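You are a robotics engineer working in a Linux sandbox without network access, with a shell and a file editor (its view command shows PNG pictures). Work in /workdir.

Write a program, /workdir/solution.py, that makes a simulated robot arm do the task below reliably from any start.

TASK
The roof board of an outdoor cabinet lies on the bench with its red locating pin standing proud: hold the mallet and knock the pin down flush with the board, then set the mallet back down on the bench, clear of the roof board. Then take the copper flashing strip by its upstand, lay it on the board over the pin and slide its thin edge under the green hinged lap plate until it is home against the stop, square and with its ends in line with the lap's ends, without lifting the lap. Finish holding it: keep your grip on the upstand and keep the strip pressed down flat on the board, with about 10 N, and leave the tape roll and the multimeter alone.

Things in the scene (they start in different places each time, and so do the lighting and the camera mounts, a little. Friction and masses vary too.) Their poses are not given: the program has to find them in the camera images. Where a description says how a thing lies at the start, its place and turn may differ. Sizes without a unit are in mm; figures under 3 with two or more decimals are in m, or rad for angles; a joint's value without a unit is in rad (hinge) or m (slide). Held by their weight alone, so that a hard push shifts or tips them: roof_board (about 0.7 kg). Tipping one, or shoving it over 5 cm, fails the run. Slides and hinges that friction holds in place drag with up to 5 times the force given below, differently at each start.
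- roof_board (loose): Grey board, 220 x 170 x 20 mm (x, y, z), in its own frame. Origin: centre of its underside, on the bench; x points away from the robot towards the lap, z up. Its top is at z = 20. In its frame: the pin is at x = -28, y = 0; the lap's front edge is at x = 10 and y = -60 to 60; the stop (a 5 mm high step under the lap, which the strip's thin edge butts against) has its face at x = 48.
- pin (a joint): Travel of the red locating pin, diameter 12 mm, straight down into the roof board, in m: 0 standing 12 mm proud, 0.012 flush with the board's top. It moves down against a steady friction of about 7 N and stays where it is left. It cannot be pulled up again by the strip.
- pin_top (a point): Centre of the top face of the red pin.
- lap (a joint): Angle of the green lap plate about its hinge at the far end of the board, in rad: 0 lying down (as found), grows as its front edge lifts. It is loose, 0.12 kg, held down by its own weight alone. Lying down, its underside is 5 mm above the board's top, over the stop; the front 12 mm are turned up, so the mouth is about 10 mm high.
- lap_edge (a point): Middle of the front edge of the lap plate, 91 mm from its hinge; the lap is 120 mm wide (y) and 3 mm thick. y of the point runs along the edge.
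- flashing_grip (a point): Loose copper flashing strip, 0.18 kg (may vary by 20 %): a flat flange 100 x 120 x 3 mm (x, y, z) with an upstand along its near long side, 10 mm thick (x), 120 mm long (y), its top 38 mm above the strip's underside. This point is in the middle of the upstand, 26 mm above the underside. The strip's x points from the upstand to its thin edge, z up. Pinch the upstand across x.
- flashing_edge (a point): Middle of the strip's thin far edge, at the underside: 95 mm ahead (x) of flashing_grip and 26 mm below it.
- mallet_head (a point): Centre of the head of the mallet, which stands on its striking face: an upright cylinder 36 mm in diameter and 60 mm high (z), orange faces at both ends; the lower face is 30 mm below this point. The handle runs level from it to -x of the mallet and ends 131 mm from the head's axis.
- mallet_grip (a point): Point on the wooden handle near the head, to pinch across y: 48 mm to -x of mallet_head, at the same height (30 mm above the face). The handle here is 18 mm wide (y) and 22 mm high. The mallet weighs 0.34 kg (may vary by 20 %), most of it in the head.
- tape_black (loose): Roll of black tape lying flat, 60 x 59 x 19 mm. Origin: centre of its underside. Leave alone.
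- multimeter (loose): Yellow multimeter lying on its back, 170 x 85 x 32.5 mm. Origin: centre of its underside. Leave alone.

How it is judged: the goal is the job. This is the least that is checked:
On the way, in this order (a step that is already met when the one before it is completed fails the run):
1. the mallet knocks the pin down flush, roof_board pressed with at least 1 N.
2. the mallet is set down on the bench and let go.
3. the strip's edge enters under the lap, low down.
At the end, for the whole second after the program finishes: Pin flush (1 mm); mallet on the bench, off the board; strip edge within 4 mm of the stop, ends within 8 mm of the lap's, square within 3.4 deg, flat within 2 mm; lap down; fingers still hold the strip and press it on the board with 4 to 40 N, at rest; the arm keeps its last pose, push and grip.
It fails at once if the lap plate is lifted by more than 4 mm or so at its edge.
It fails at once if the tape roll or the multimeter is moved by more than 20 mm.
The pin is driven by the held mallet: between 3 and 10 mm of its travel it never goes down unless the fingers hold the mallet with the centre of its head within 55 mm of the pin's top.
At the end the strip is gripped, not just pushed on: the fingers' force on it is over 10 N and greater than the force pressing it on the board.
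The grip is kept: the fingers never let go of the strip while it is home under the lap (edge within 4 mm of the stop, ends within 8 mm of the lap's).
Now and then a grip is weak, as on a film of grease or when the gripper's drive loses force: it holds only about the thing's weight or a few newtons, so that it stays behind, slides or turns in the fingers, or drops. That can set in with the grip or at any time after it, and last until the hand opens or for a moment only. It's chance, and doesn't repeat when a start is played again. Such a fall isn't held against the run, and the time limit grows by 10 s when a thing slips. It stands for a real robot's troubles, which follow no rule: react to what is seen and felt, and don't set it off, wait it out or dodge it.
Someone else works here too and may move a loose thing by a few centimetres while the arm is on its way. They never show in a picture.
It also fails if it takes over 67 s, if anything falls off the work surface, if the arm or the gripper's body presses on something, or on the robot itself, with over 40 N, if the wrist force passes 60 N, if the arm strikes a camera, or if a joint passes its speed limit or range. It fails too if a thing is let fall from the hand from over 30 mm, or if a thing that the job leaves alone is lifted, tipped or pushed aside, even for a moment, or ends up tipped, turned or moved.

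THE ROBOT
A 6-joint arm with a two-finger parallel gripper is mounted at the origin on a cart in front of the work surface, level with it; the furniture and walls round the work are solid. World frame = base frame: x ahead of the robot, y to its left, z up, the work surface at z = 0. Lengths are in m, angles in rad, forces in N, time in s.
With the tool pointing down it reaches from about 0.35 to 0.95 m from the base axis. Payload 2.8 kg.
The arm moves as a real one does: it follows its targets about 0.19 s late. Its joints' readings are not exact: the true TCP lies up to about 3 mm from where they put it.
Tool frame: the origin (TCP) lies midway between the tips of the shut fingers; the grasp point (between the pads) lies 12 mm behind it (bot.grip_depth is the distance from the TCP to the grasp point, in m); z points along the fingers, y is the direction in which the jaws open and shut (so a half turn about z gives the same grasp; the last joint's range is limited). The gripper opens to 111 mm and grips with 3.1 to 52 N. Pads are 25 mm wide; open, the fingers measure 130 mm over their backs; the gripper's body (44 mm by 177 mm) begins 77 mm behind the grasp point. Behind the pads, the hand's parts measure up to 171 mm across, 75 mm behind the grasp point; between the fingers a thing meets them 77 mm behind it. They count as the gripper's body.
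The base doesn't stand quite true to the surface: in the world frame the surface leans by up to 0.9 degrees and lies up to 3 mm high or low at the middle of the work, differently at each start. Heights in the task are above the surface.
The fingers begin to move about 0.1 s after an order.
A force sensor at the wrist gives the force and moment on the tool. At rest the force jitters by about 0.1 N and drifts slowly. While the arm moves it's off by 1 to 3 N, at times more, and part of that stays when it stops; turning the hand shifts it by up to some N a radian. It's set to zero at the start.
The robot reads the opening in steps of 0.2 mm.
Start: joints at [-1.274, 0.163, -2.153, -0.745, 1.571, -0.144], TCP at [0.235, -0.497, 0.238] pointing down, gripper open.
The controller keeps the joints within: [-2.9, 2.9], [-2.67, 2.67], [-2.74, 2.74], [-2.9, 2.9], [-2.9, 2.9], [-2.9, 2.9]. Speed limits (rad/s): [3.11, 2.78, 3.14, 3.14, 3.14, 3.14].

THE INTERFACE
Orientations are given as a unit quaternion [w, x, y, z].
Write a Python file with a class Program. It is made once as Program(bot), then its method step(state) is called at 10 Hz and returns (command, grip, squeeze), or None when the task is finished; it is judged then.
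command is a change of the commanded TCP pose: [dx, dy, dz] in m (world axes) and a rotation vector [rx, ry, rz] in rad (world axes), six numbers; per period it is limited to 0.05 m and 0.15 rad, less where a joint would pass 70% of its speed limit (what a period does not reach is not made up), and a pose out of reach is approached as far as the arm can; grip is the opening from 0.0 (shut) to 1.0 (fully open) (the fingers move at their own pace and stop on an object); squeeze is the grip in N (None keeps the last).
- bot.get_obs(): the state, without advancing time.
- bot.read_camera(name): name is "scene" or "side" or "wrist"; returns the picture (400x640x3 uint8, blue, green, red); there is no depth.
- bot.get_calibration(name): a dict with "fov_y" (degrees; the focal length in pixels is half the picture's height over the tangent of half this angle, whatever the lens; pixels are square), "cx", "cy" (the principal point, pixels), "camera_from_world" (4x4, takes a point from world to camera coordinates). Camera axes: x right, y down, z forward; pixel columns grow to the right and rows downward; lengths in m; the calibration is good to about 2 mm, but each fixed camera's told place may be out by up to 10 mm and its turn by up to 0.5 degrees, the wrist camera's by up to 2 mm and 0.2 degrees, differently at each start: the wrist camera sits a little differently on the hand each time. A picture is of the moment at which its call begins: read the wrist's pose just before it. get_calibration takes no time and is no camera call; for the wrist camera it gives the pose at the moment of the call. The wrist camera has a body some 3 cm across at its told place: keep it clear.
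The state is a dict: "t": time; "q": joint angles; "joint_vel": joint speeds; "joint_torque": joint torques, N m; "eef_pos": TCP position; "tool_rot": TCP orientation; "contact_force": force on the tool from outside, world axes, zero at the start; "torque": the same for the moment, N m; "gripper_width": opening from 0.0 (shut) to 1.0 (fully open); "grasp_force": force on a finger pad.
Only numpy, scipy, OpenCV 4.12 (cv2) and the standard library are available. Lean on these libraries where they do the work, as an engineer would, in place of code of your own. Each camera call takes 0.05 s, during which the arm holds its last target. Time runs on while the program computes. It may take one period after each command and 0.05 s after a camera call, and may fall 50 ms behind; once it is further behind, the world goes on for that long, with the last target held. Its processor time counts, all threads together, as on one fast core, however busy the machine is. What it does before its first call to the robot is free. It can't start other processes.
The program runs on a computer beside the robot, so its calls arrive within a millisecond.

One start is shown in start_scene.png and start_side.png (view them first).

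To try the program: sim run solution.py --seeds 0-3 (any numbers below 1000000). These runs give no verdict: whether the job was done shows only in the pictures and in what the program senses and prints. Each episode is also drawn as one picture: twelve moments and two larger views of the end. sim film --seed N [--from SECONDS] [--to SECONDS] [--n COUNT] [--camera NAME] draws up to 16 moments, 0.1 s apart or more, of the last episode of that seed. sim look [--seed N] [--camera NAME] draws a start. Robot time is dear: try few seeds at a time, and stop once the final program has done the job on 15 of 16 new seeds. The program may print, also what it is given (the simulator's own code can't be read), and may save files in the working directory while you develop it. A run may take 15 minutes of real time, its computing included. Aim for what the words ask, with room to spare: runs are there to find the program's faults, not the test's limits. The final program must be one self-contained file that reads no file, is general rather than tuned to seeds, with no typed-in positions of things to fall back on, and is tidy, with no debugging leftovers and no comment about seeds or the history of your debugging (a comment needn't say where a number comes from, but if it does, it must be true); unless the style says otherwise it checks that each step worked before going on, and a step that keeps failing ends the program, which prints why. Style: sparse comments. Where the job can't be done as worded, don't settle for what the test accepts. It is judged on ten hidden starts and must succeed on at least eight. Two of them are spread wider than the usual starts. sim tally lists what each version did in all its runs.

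View /workdir/start_scene.png

View /workdir/start_side.png

```bash
cd /workdir; ls -la; sim --help; sim run --help; sim look --help; sim film --help; nproc; python3 -c "import numpy,scipy,cv2;print(numpy.__version__,scipy.__version__,cv2.__version__)"
```

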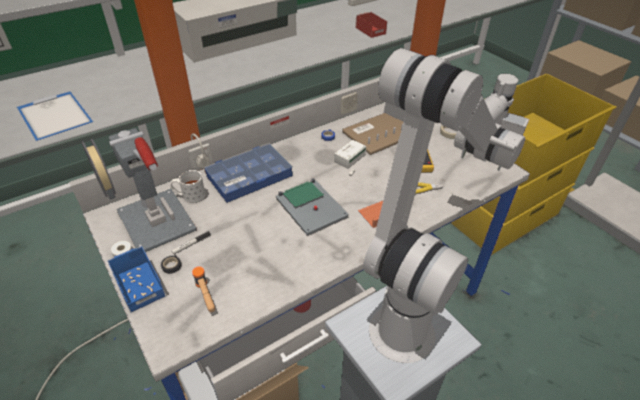

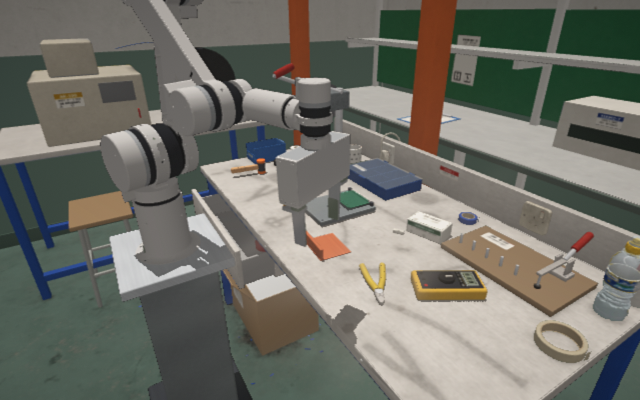

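```text
total 720
drwxr-xr-x  3 agent agent   4096 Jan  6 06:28 .
drwxr-xr-x 23 root  root    4096 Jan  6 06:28 ..
drwxr-xr-x  2 agent agent   4096 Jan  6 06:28 pics
-rw-r--r--  1 agent agent 406609 Jan  1  1970 start_scene.png
-rw-r--r--  1 agent agent 312345 Jan  1  1970 start_side.png
usage: sim [-h] {run,look,film,tally} ...

positional arguments:
  {run,look,film,tally}

options:
  -h, --help            show this help message and exit
usage: sim run [-h] [--seeds SEEDS] [--film] program

positional arguments:
  program

options:
  -h, --help     show this help message and exit
  --seeds SEEDS
  --film
usage: sim look [-h] [--seed SEED] [--camera CAMERA]

options:
  -h, --help       show this help message and exit
  --seed SEED
  --camera CAMERA
usage: sim film [-h] [--seed SEED] [--from START] [--to STOP] [--n N]
                [--camera CAMERA]

options:
  -h, --help       show this help message and exit
  --seed SEED
  --from START
  --to STOP
  --n N
  --camera CAMERA
4
2.3.5 1.16.1 4.12.0
```

```bash
cd /workdir; for s in 1 2 3 4 5 6; do sim look --seed $s --camera scene; done; sim look --seed 1 --camera wrist; ls pics; sim tally
```

```text
picture: /workdir/pics/look_1.png
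picture: /workdir/pics/look_2.png
picture: /workdir/pics/look_3.png
picture: /workdir/pics/look_4.png
picture: /workdir/pics/look_5.png
picture: /workdir/pics/look_6.png
picture: /workdir/pics/look_7.png
look_1.png
look_2.png
look_3.png
look_4.png
look_5.png
look_6.png
look_7.png
no runs yet
```

```bash
cd /workdir; python3 -c "
import cv2,numpy as np
I=[cv2.imread(f'pics/look_{i}.png') for i in range(1,8)]
print([i.shape for i in I])
cv2.imwrite('m.png',np.vstack([np.hstack(I[0:2]),np.hstack(I[2:4]),np.hstack(I[4:6])]))"
```

View /workdir/m.png

View /workdir/pics/look_7.png

```text
[(400, 640, 3), (400, 640, 3), (400, 640, 3), (400, 640, 3), (400, 640, 3), (400, 640, 3), (400, 640, 3)]
```

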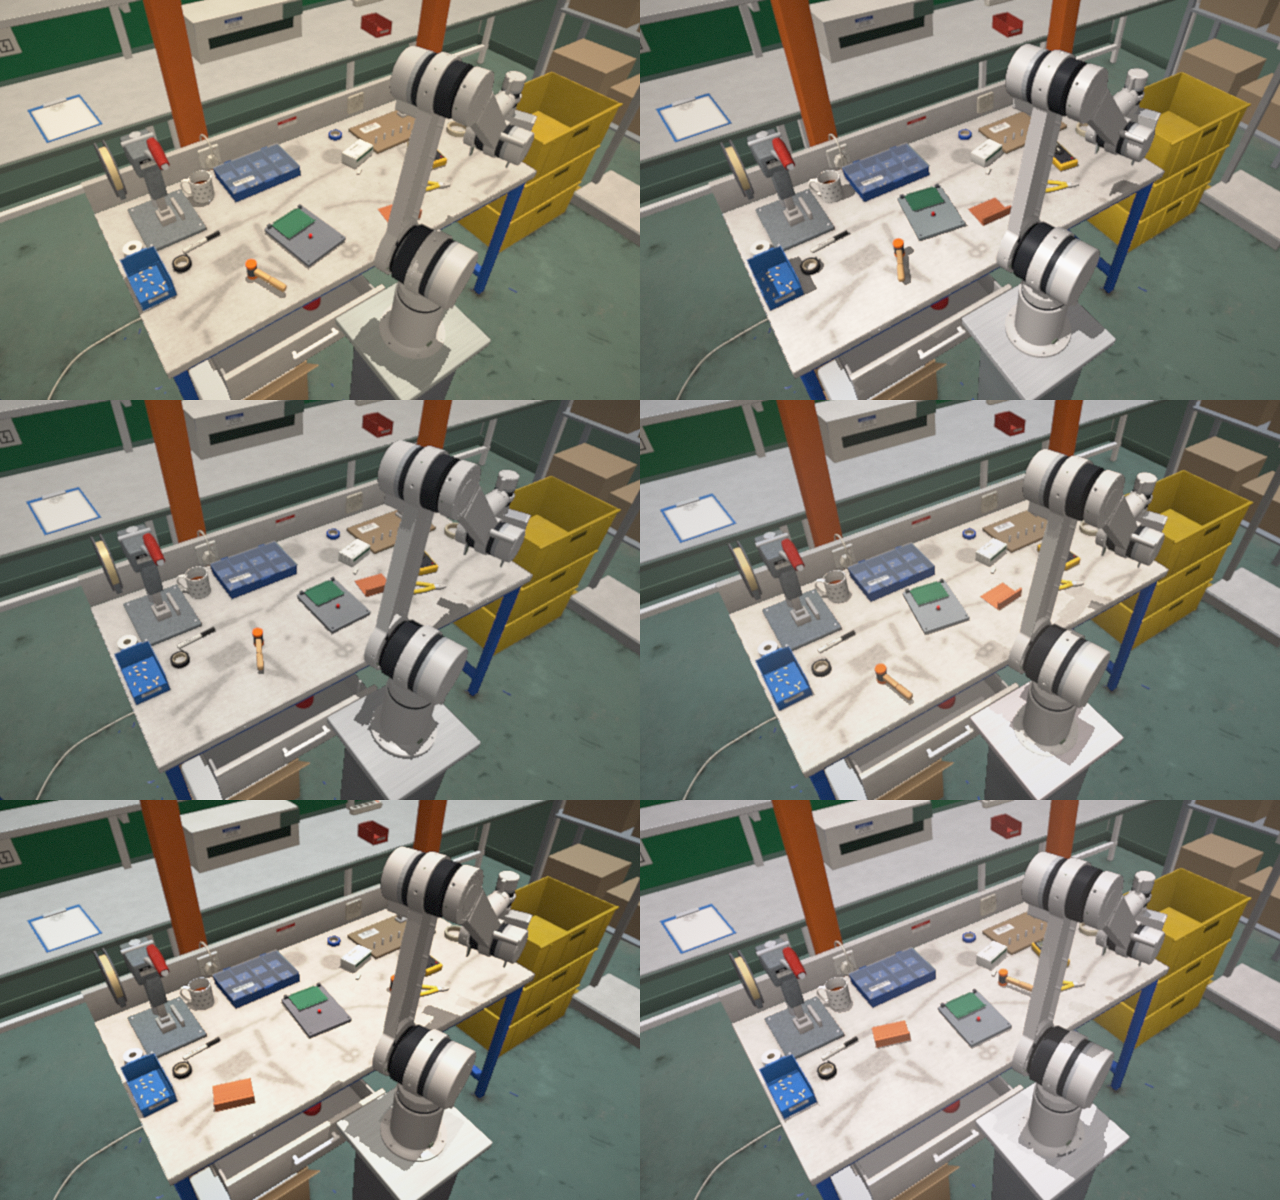

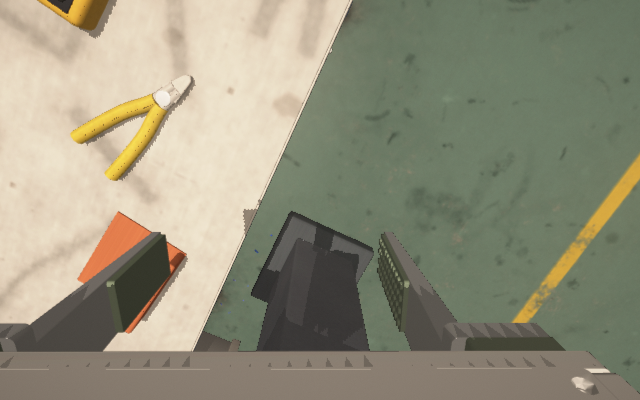

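```bash
cd /workdir; mkdir -p d; cat > probe.py <<'E'
import numpy as np, cv2, pickle
from scipy.spatial.transform import Rotation as Rot
np.set_printoptions(precision=4,suppress=True)
class Program:
    def __init__(s,bot):
        s.bot=bot
        st=bot.get_obs(); print(st, bot.grip_depth, [a for a in dir(bot) if a[0]!='_'])
        for n in ('scene','side','wrist'):
            c=bot.get_calibration(n); print(n,c); T=np.linalg.inv(c['camera_from_world']); print(T)
        R=Rot.from_quat(st['tool_rot'],scalar_first=True); print(R.as_matrix())
        E=np.eye(4);E[:3,:3]=R.as_matrix();E[:3,3]=st['eef_pos'];print(np.linalg.inv(E)@T)
        s.p=np.array(st['eef_pos']);s.R=R;s.g=s.run()
    def step(s,st):
        s.st=st
        return next(s.g,None)
    def go(s,p,R,n):
        d=(np.array(p)-s.p);r=(R*s.R.inv()).as_rotvec()
        w=np.sin(np.pi*(np.arange(n)+.5)/n);w/=w.sum()
        for k in w:
            yield np.r_[d*k,r*k],1.0,20
            print(round(s.st['t'],2),np.array(s.st['eef_pos']),np.array(s.st['q']),np.array(s.st['contact_force']))
        s.p=np.array(p);s.R=R
        for i in range(6):
            yield np.zeros(6),1.0,20
            print(round(s.st['t'],2),np.array(s.st['eef_pos'])-s.p,np.array(s.st['contact_force']))
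    def run(s):
        R0=s.R
        print(R0.as_rotvec())
        return
        yield
E
sim run probe.py --seeds 1
```

```text
seed 1: ran (1.3 s)
  peaks (forces smoothed over 0.04 s; joint_speed as a share of its limit): {'wrist_N': 0.02, 'joint_speed': 0.0}
  printed:
    {'t': 0.0, 'q': array([-1.2744,  0.1631, -2.1538, -0.7445,  1.5708, -0.1444]), 'joint_vel': array([-0.0005,  0.0008, -0.0034, -0.0001,  0.0037,  0.0028]), 'joint_torque': array([  0.2659, -30.1852,  22.4143,  -4.3684,   0.0186,   0.0038]), 'eef_pos': array([ 0.2345, -0.497 ,  0.2378]), 'tool_rot': array([-0.0005,  0.8446, -0.5354, -0.0006]), 'contact_force': array([0., 0., 0.]), 'torque': array([0.0138, 0.0092, 0.0052]), 'grasp_force': 0.0, 'gripper_width': 0.9998377793799567} 0.0115 ['PlanningError', 'get_calibration', 'get_obs', 'grip_depth', 'read_camera']
    scene {'fov_y': 46.22810713555953, 'cx': 321.7523268653434, 'cy': 204.75976103813306, 'camera_from_world': array([[-0.5564, -0.8309,  0.0012,  0.2595],
           [-0.5744,  0.3837, -0.7231,  0.3505],
           [ 0.6003, -0.403 , -0.6908,  1.318 ],
           [ 0.    ,  0.    ,  0.    ,  1.    ]])}
    [[-0.5564 -0.5744  0.6003 -0.4455]
     [-0.8309  0.3837 -0.403   0.6123]
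     [ 0.0012 -0.7231 -0.6908  1.1636]
     [ 0.      0.      0.      1.    ]]
    side {'fov_y': 54.88345231390267, 'cx': 324.17699336758534, 'cy': 197.6627046984246, 'camera_from_world': array([[ 0.8562, -0.5162, -0.0206, -0.4706],
           [-0.2653, -0.405 , -0.875 ,  0.1282],
           [ 0.4433,  0.7546, -0.4838,  1.1687],
           [ 0.    ,  0.    ,  0.    ,  1.    ]])}
    [[ 0.8562 -0.2653  0.4433 -0.0812]
     [-0.5162 -0.405   0.7546 -1.0729]
     [-0.0206 -0.875  -0.4838  0.6678]
     [ 0.      0.      0.      1.    ]]
    wrist {'fov_y': 61.529676849215434, 'cx': 313.36651344515735, 'cy': 193.33828408102164, 'camera_from_world': array([[-0.904 , -0.4276, -0.0012, -0.0214],
           [-0.4103,  0.8667,  0.2838,  0.4901],
           [-0.1203,  0.257 , -0.9589,  0.5629],
           [ 0.    ,  0.    ,  0.    ,  1.    ]])}
    [[-0.904  -0.4103 -0.1203  0.2495]
     [-0.4276  0.8667  0.257  -0.5786]
     [-0.0012  0.2838 -0.9589  0.4007]
     [ 0.      0.      0.      1.    ]]
    [[ 0.4266 -0.9044 -0.0005]
     [-0.9044 -0.4266  0.0015]
     [-0.0016 -0.0002 -1.    ]]
    [[ 0.001  -0.9593 -0.2822  0.0799]
     [ 1.      0.0012 -0.0006  0.0213]
     [ 0.0009 -0.2822  0.9593 -0.163 ]
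     [ 0.      0.      0.      1.    ]]
    [-2.6524  1.6815  0.0019]
1 run
```

```bash
cd /workdir; cat > probe.py <<'E'
import numpy as np, cv2, pickle, os
from scipy.spatial.transform import Rotation as Rot
np.set_printoptions(precision=4,suppress=True,linewidth=200)
def down(yaw,tilt=0): return Rot.from_euler('z',yaw)*Rot.from_euler('x',np.pi)*Rot.from_euler('y',tilt)
class Program:
    def __init__(s,bot):
        s.bot=bot
        st=bot.get_obs()
        s.tag='d/p%d'%int(bot.get_calibration('scene')['cx']*1000%10000); print(s.tag);s.n=0
        s.p=np.array(st['eef_pos']);s.R=Rot.from_quat(st['tool_rot'],scalar_first=True);s.g=s.run()
    def snap(s,cam):
        st=s.bot.get_obs();c=s.bot.get_calibration(cam);im=s.bot.read_camera(cam)
        pickle.dump((im,c,st),open(f'{s.tag}_{s.n}_{cam}.pk','wb'));s.n+=1
    def step(s,st):
        s.st=st
        return next(s.g,None)
    def go(s,p,R,n,v=False):
        d=(np.array(p)-s.p);r=(R*s.R.inv()).as_rotvec()
        w=np.sin(np.pi*(np.arange(n)+.5)/n);w/=w.sum()
        c=s.p.copy()
        for k in w:
            c+=d*k
            yield np.r_[d*k,r*k],1.0,20
            if v:print(round(s.st['t'],2),c,np.array(s.st['eef_pos']),np.array(s.st['contact_force']))
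        s.p=np.array(p);s.R=R
        for i in range(7):
            yield np.zeros(6),1.0,20
            if v or i==6:print(round(s.st['t'],2),np.array(s.st['eef_pos'])-s.p,np.array(s.st['contact_force']),s.st['q'])
    def run(s):
        s.snap('scene');s.snap('side')
        yield from s.go([.45,0,.38],down(0,.15),22,True)
        s.snap('wrist');s.snap('scene');s.snap('side')
        yield from s.go([.58,0,.16],down(0),12)
        s.snap('wrist')
        yield from s.go([.58,0,.16],down(np.pi/2),18)
        s.snap('wrist')
        yield from s.go([.5,.3,.18],down(0),18)
        s.snap('wrist')
        yield from s.go([.5,-.3,.18],down(0),22)
        s.snap('wrist')
E
sim run probe.py --seeds 1; sim run probe.py --seeds 6 | grep -v '\['; ls d
```

```text
seed 1: ran (14.45 s)
  peaks (forces smoothed over 0.04 s; joint_speed as a share of its limit): {'wrist_N': 1.08, 'joint_speed': 0.58}
  printed:
    d/p1752
    0.2 [ 0.2356 -0.4945  0.2386] [ 0.2345 -0.497   0.2378] [-0.0938 -0.0758 -0.1586]
    0.3 [ 0.2389 -0.4869  0.2407] [ 0.2345 -0.497   0.2381] [-0.0923 -0.038  -0.1879]
    0.4 [ 0.2443 -0.4745  0.2443] [ 0.2358 -0.495   0.2408] [ 0.0757 -0.9333  1.0419]
    0.5 [ 0.2516 -0.4575  0.2491] [ 0.2399 -0.4853  0.2432] [-0.3312  1.0909  0.6929]
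    0.6 [ 0.2608 -0.4363  0.2552] [ 0.2465 -0.4712  0.2476] [-0.1056  0.2785 -0.1697]
    0.7 [ 0.2717 -0.4112  0.2624] [ 0.2547 -0.4531  0.2532] [ 0.4719 -0.447  -1.9605]
    0.8 [ 0.284  -0.3828  0.2705] [ 0.2645 -0.4314  0.2597] [-0.5844 -1.3304  0.1723]
    0.9 [ 0.2975 -0.3517  0.2794] [ 0.2758 -0.4059  0.2671] [-0.2362  0.4359 -0.1821]
    1.0 [ 0.3119 -0.3185  0.2889] [ 0.2885 -0.3774  0.2757] [ 0.0358 -0.9836  1.7999]
    1.1 [ 0.3269 -0.2839  0.2988] [ 0.3024 -0.3462  0.285 ] [-2.4352  0.1072 -0.3102]
    1.2 [ 0.3423 -0.2485  0.3089] [ 0.3171 -0.3132  0.2949] [ 0.0746  0.0645 -1.2105]
    1.3 [ 0.3576 -0.2131  0.319 ] [ 0.3323 -0.2788  0.3051] [-0.9009  0.1266  2.8647]
    1.4 [ 0.3726 -0.1785  0.3289] [ 0.3477 -0.2439  0.3155] [ 1.7185  1.2729 -0.9814]
    1.5 [ 0.387  -0.1453  0.3384] [ 0.3624 -0.2085  0.3247] [ 0.0367  0.0959 -0.1576]
    1.6 [ 0.4005 -0.1142  0.3473] [ 0.3752 -0.173   0.3305] [-1.5889  3.9061 -2.8156]
    1.7 [ 0.4128 -0.0858  0.3555] [ 0.3888 -0.1403  0.339 ] [-1.6591 -0.6697 -0.8985]
    1.8 [ 0.4237 -0.0607  0.3626] [ 0.4019 -0.1098  0.3477] [-1.2383  2.2626  2.3908]
    1.9 [ 0.4329 -0.0394  0.3687] [ 0.4134 -0.0817  0.357 ] [0.6689 1.6074 2.0687]
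    2.0 [ 0.4403 -0.0225  0.3736] [ 0.4232 -0.0575  0.3657] [ 0.1643  1.1454 -0.6657]
    2.1 [ 0.4456 -0.0101  0.3771] [ 0.4316 -0.0371  0.3715] [ 0.1943  1.1682 -0.0928]
    2.2 [ 0.4489 -0.0025  0.3793] [ 0.4382 -0.021   0.3756] [ 1.5039  1.9905 -1.4804]
    2.3 [ 0.45 -0.    0.38] [ 0.443  -0.0098  0.3787] [1.3579 1.4457 0.2654]
    2.4 [-0.0033 -0.0037  0.0007] [0.5356 0.2997 1.5116] [-0.203  -0.3594 -2.2516 -0.4747  1.6022 -0.1934]
    2.5 [-0.0016 -0.0014  0.0004] [0.3327 0.8938 0.0053] [-0.1964 -0.353  -2.2464 -0.4727  1.6011 -0.1921]
    2.6 [-0.0007 -0.0008  0.0004] [-0.0962  0.6367 -0.199 ] [-0.1945 -0.35   -2.244  -0.4726  1.6004 -0.1915]
    2.7 [-0.0004 -0.0008  0.0006] [-0.1038  0.4377  0.1522] [-0.194  -0.349  -2.2429 -0.4723  1.6    -0.1911]
    2.8 [-0.0002 -0.0007  0.0007] [-0.1241  0.5454  0.0131] [-0.1936 -0.3486 -2.2423 -0.4722  1.5999 -0.1909]
    2.9 [-0.     -0.0006  0.0007] [-0.1792  0.6079 -0.2718] [-0.1932 -0.3481 -2.2419 -0.4722  1.5997 -0.1907]
    3.0 [ 0.     -0.0005  0.0007] [-0.5288  0.5732  0.0292] [-0.193  -0.3477 -2.2417 -0.4721  1.5996 -0.1906]
    5.05 [ 0.0002 -0.0004  0.0015] [-0.0412  0.4558  0.1618] [-0.1376  0.3885 -2.1553 -0.9758  1.5708 -0.1375]
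    7.6 [ 0.0009 -0.0004  0.0011] [-0.3279  0.7019 -0.0651] [-0.1376  0.3906 -2.1537 -0.9761  1.5714 -1.7088]
    10.15 [ 0.0001 -0.0004  0.0007] [0.1074 0.3201 0.1878] [ 0.4036  0.3488 -2.1295 -0.9089  1.5707  0.4037]
    13.1 [ 0.     -0.0003  0.0007] [0.1973 0.6089 0.1854] [-0.677   0.3494 -2.1286 -0.9086  1.5709 -0.6773]
seed 1 drawn, picture: /workdir/pics/film_2_1.png
1 run
seed 6: ran (14.45 s)
  peaks (forces smoothed over 0.04 s; joint_speed as a share of its limit): {'wrist_N': 1.08, 'joint_speed': 0.58}
  printed:
    d/p1752
seed 6 drawn, picture: /workdir/pics/film_3_6.png
1 run
p1752_0_scene.pk
p1752_1_side.pk
p1752_2_wrist.pk
p1752_3_scene.pk
p1752_4_side.pk
p1752_5_wrist.pk
p1752_6_wrist.pk
p1752_7_wrist.pk
p1752_8_wrist.pk
```

```bash
cd /workdir; python3 -c "
import cv2,numpy as np,pickle,glob
I=[pickle.load(open(f,'rb'))[0] for f in sorted(glob.glob('d/p1752*'))][1:]
cv2.imwrite('m.png',np.vstack([np.hstack(I[i:i+2]) for i in range(0,8,2)]))"
```

View /workdir/m.png

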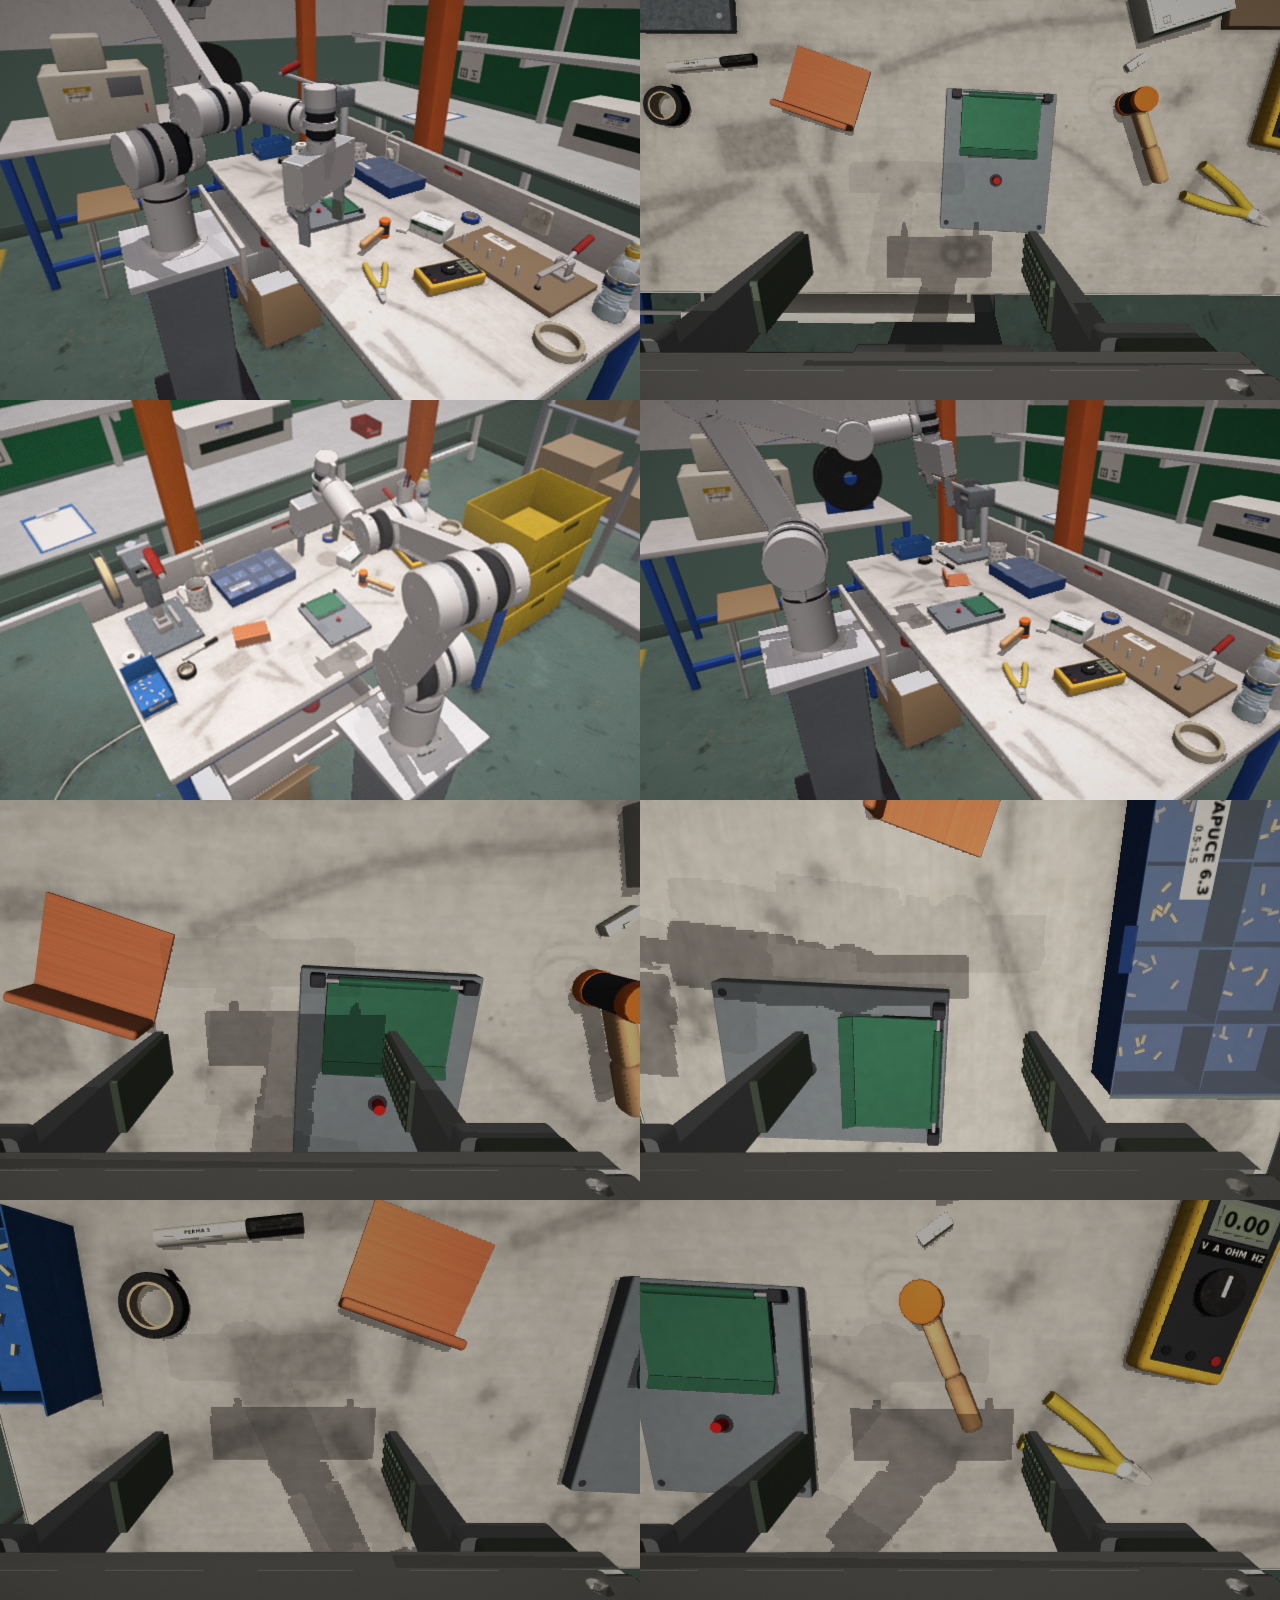

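```bash
cd /workdir; python3 -c "
import cv2,numpy as np,pickle,glob
L=lambda i:pickle.load(open(f'd/p1752_{i}_wrist.pk','rb'))[0]
def z(i,x,y):return cv2.resize(L(i)[y:y+200,x:x+220],None,fx=3,fy=3,interpolation=cv2.INTER_CUBIC)
cv2.imwrite('m.png',np.vstack([np.hstack([z(5,280,150),z(6,130,160),z(8,0,60)]),np.hstack([z(5,0,70),z(7,310,0),z(8,200,50)])]))
for i,pts in [(5,[(100,150),(80,200),(80,220),(350,230),(420,220),(379,309),(610,200),(590,180),(625,270),(450,270),(200,100)]),(8,[(280,100),(295,145),(322,205),(60,150),(76,227),(410,205),(630,50),(490,160)]),(7,[(420,80),(400,125)])]:
  h=cv2.cvtColor(L(i),cv2.COLOR_BGR2HSV)
  for x,y in pts:print(i,x,y,L(i)[y,x],h[y,x])
"
```

View /workdir/m.png

```text
5 100 150 [ 58  94 170] [ 10 168 170]
5 80 200 [18 30 58] [  9 176  58]
5 80 220 [ 56  93 168] [ 10 170 168]
5 350 230 [44 62 31] [ 73 127  62]
5 420 220 [67 93 48] [ 73 123  93]
5 379 309 [ 22  25 172] [  1 222 172]
5 610 200 [12 10 11] [135  43  12]
5 590 180 [15 15 14] [90 17 15]
5 625 270 [ 55  85 117] [ 15 135 117]
5 450 270 [112 112 108] [ 90   9 112]
5 200 100 [154 165 173] [ 17  28 173]
8 280 100 [ 40 111 168] [ 17 194 168]
8 295 145 [ 93 143 169] [ 20 115 169]
8 322 205 [ 91 140 170] [ 19 119 170]
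8 60 150 [63 87 45] [ 73 123  87]
8 76 227 [ 21  23 163] [  0 222 163]
8 410 205 [ 37 115 139] [ 23 187 139]
8 630 50 [29 29 30] [ 0  9 30]
8 490 160 [11 42 57] [ 20 206  57]
7 420 80 [ 58  96 165] [ 11 165 165]
7 400 125 [ 51  86 158] [ 10 173 158]
```

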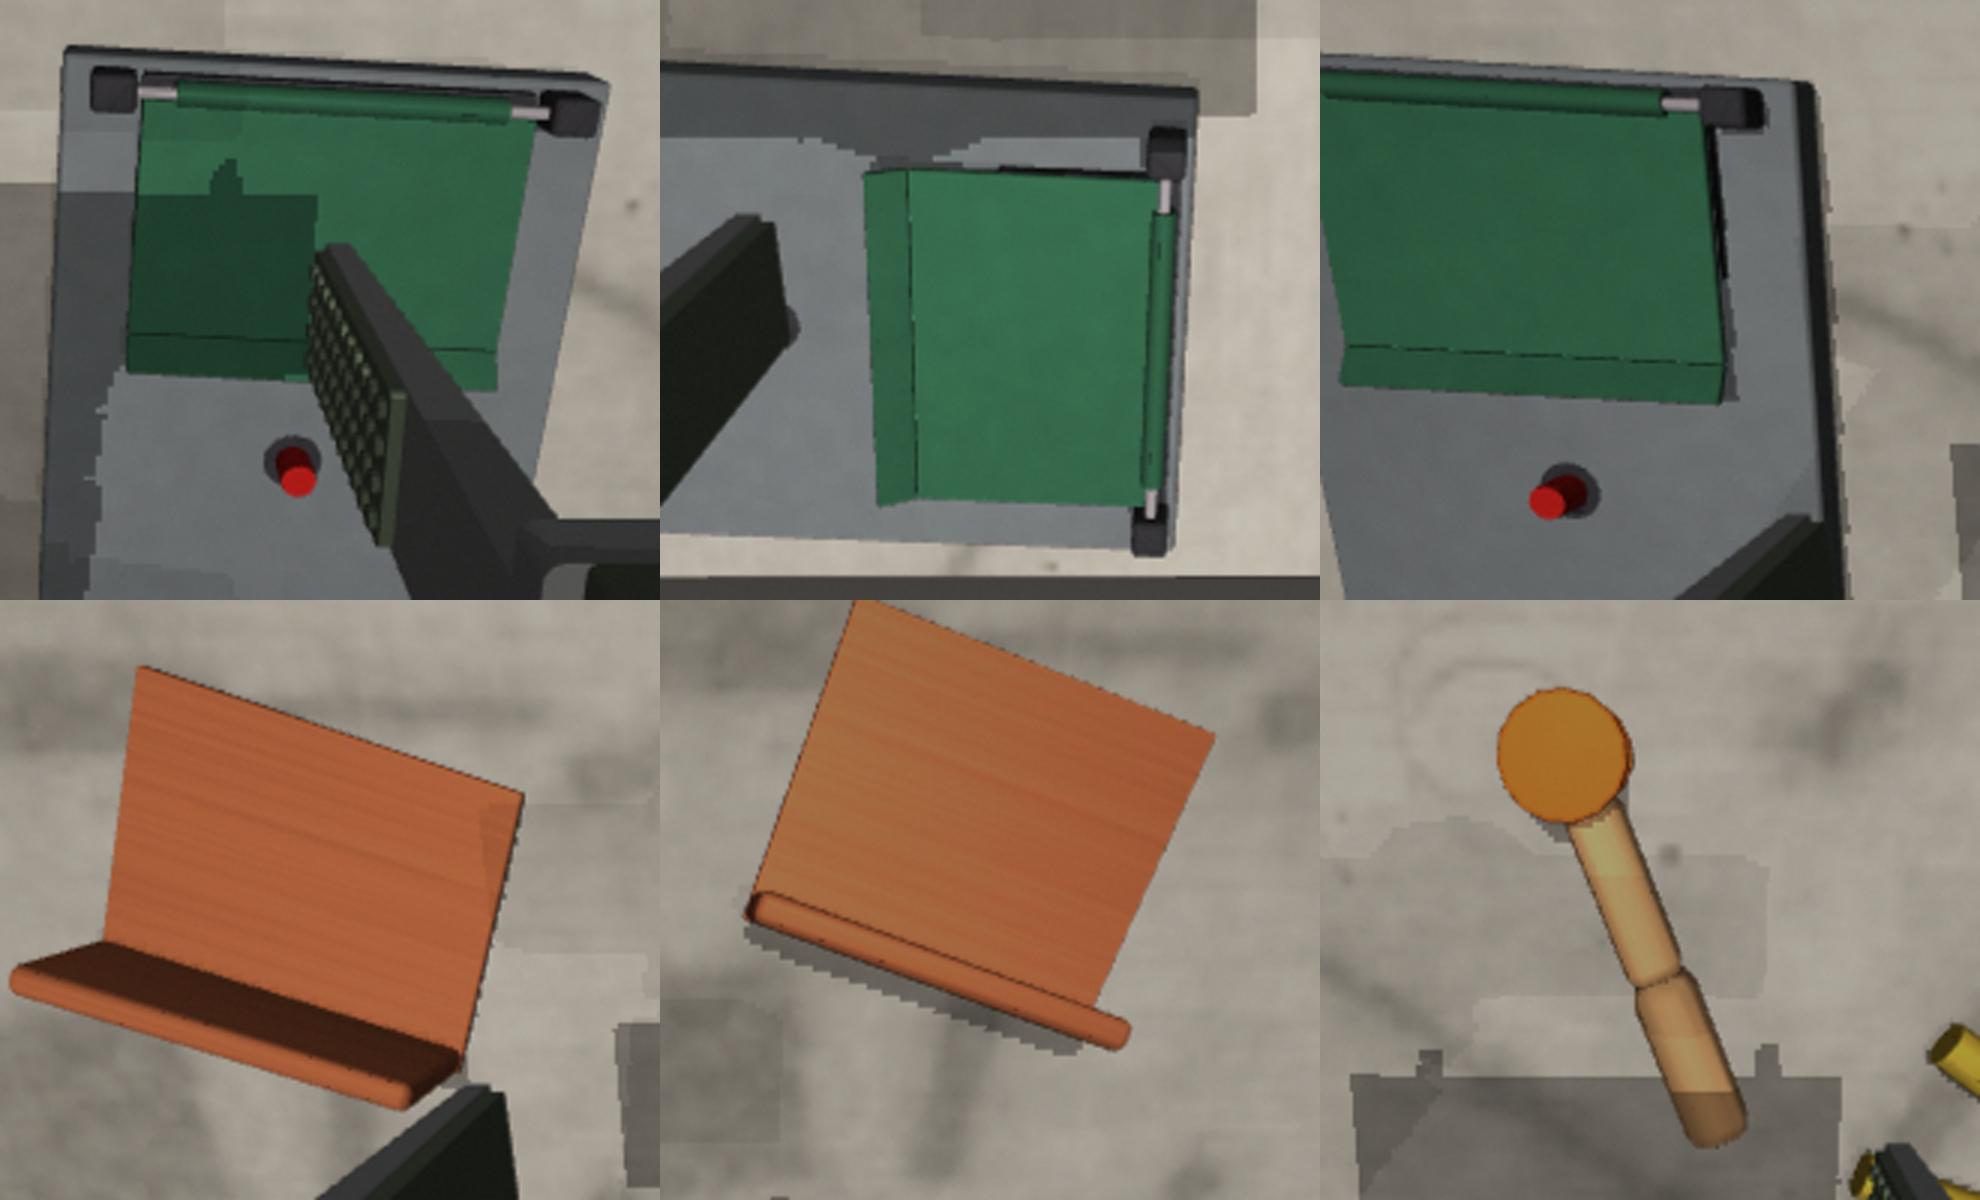

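```bash
cd /workdir; cat > vis.py <<'E'
import itertools

import cv2
import numpy as np
from scipy.optimize import least_squares
from scipy.spatial.transform import Rotation as Rot

MM = 1e-3


def pose(p=(0, 0, 0), rot=Rot.identity()):
    T = np.eye(4)
    T[:3, :3], T[:3, 3] = rot.as_matrix(), p
    return T


def level(p, yaw):
    return pose(p, Rot.from_euler("z", yaw))


def apply(T, p):
    return np.asarray(p) @ T[:3, :3].T + T[:3, 3]


def heading(T):
    return np.arctan2(T[1, 0], T[0, 0])


def box(x, y, z):
    return np.array(list(itertools.product(x, y, z))) * MM


def cylinder(r, z, x=0, n=24):
    a = np.arange(n) * 2 * np.pi / n
    return np.array([(x + r * np.cos(t), r * np.sin(t), h) for t in a for h in z]) * MM


LAP = [box((22, 101), (-60, 60), (25, 28)),
       np.vstack([box((10,), (-60, 60), (30, 33)), box((22,), (-60, 60), (25, 28))]),
       box((98, 104), (-50, 50), (25, 31))]
STRIP = [box((-5, 95), (-60, 60), (0, 3)), box((-5, 5), (-60, 60), (0, 37))]
MALLET = [cylinder(18, (0, 60)), box((-131, 0), (-9, 9), (22, 38))]


class View:
    def __init__(self, image, cal, state):
        self.image = image
        self.hsv = cv2.cvtColor(image, cv2.COLOR_BGR2HSV)
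        self.f = image.shape[0] / 2 / np.tan(np.radians(cal["fov_y"]) / 2)
        self.c = np.array([cal["cx"], cal["cy"]])
        self.from_world = np.array(cal["camera_from_world"])
        self.to_world = np.linalg.inv(self.from_world)
        self.tool = pose(state["eef_pos"], Rot.from_quat(state["tool_rot"], scalar_first=True))
        w = state["gripper_width"] * 55.5
        hand = [box((-24, 24), (-92, 92), (-120, -84))]
        for s in (-1, 1):
            hand.append(np.vstack([box((-13, 13), (s * w, s * (w + 8)), (1,)),
                                   box((-14, 14), (s * w, s * (w + 20)), (-88,))]))
        self.hand = self.draw(hand, self.tool)

    def project(self, p):
        q = apply(self.from_world, p)
        return self.c + self.f * q[..., :2] / np.maximum(q[..., 2:], 0.01)

    def on_plane(self, px, z):
        px = np.asarray(px, float)
        ray = np.concatenate([(px - self.c) / self.f, np.ones_like(px[..., :1])], -1) @ self.to_world[:3, :3].T
        eye = self.to_world[:3, 3]
        return eye + ray * (z - eye[2]) / ray[..., 2:]

    def hulls(self, parts, T):
        out = []
        for part in parts:
            px = self.project(apply(T, part))
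            out.append(px[cv2.convexHull(px.astype(np.float32), returnPoints=False)[:, 0]])
        return out

    def draw(self, parts, T):
        m = np.zeros(self.image.shape[:2], np.uint8)
        for h in self.hulls(parts, T):
            cv2.fillConvexPoly(m, np.round(h * 16).astype(np.int32), 255, shift=4)
        return m

    def distance(self, parts, T, px):
        d = []
        for h in self.hulls(parts, T):
            e = np.roll(h, -1, 0) - h
            n = np.c_[e[:, 1], -e[:, 0]] / (np.linalg.norm(e, axis=1)[:, None] + 1e-9)
            d.append((px @ n.T - (n * h).sum(1)).max(1))
        return np.min(d, 0)
E
cat > t1.py <<'E'
from vis import *
import pickle
np.set_printoptions(precision=2,suppress=True,linewidth=200)
out=[]
for i in (2,5,6,7,8):
    v=View(*pickle.load(open(f'd/p1752_{i}_wrist.pk','rb')))
    im=v.image.copy()
    cv2.drawContours(im,cv2.findContours(v.hand,0,1)[0],-1,(255,255,0),1)
    for name,parts,lo,hi,x0 in (('lap',LAP,(55,60,25),(95,255,255),(.53,-.07,0,-.05)),('strip',STRIP,(4,95,25),(14,255,255),(.56,.19,0,-.3)),('mallet',MALLET,(4,75,25),(24,255,255),(.6,-.26,0,.3))):
        m=cv2.inRange(v.hsv,lo,hi)
        if name=='mallet': m|=cv2.inRange(v.hsv,(0,0,0),(180,255,35))
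        m&=~v.hand
        m=cv2.morphologyEx(m,cv2.MORPH_CLOSE,np.ones((3,3)))
        n,lab=cv2.connectedComponents(m); g=v.draw(parts,level(x0[:3],x0[3]))
        b=np.bincount(lab[g>0],minlength=n);b[0]=0
        if b.max()<300: continue
        c=max(cv2.findContours((lab==b.argmax()).astype(np.uint8),0,1)[0],key=len)[:,0]
        bad=cv2.dilate(v.hand,np.ones((7,7)));bad[:2]=bad[-2:]=255;bad[:,:2]=bad[:,-2:]=255
        c=c[bad[c[:,1],c[:,0]]==0].astype(float)
        r=least_squares(lambda x:v.distance(parts,level([x[0],x[1],0],x[2]),c)+.5,[x0[0],x0[1],x0[3]],x_scale=[.01,.01,.1],loss='soft_l1')
        r=least_squares(lambda x:v.distance(parts,level(x[:3],x[3]),c)+.5,[*r.x[:2],0,r.x[2]],x_scale=[.01,.01,.01,.1],loss='cauchy')
        print(i,name,r.x[:3]*1000,np.degrees(r.x[3]).round(2),np.abs(r.fun).mean().round(2),len(c))
        for p in c.astype(int): im[p[1],p[0]]=(255,0,255)
        cv2.drawContours(im,cv2.findContours(v.draw(parts,level(r.x[:3],r.x[3])),0,1)[0],-1,(255,255,255),1)
    out.append(im)
cv2.imwrite('m.png',cv2.resize(np.vstack([np.hstack(out[0:2]),np.hstack(out[3:5])]),None,fx=1.5,fy=1.5))
E
python3 t1.py
```

View /workdir/m.png

```text
2 lap [519.78 -37.64   6.56] -72.59 5.71 277
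2 strip [555.11 198.84  -3.39] -18.99 0.25 283
5 lap [ 516.17 -143.04    2.69] 69.24 8.16 365
5 strip [553.72 199.67  -0.88] -18.99 0.37 466
5 mallet [ 624.06 -230.44   41.68] 13.54 7.36 233
6 lap [485.08 -86.07   8.22] -2.94 0.36 274
6 strip [556.3  199.79  -3.85] -19.11 0.28 177
7 strip [554.96 196.9    1.13] -18.92 0.26 450
8 lap [482.83 -89.94   6.48] -3.09 0.67 405
```

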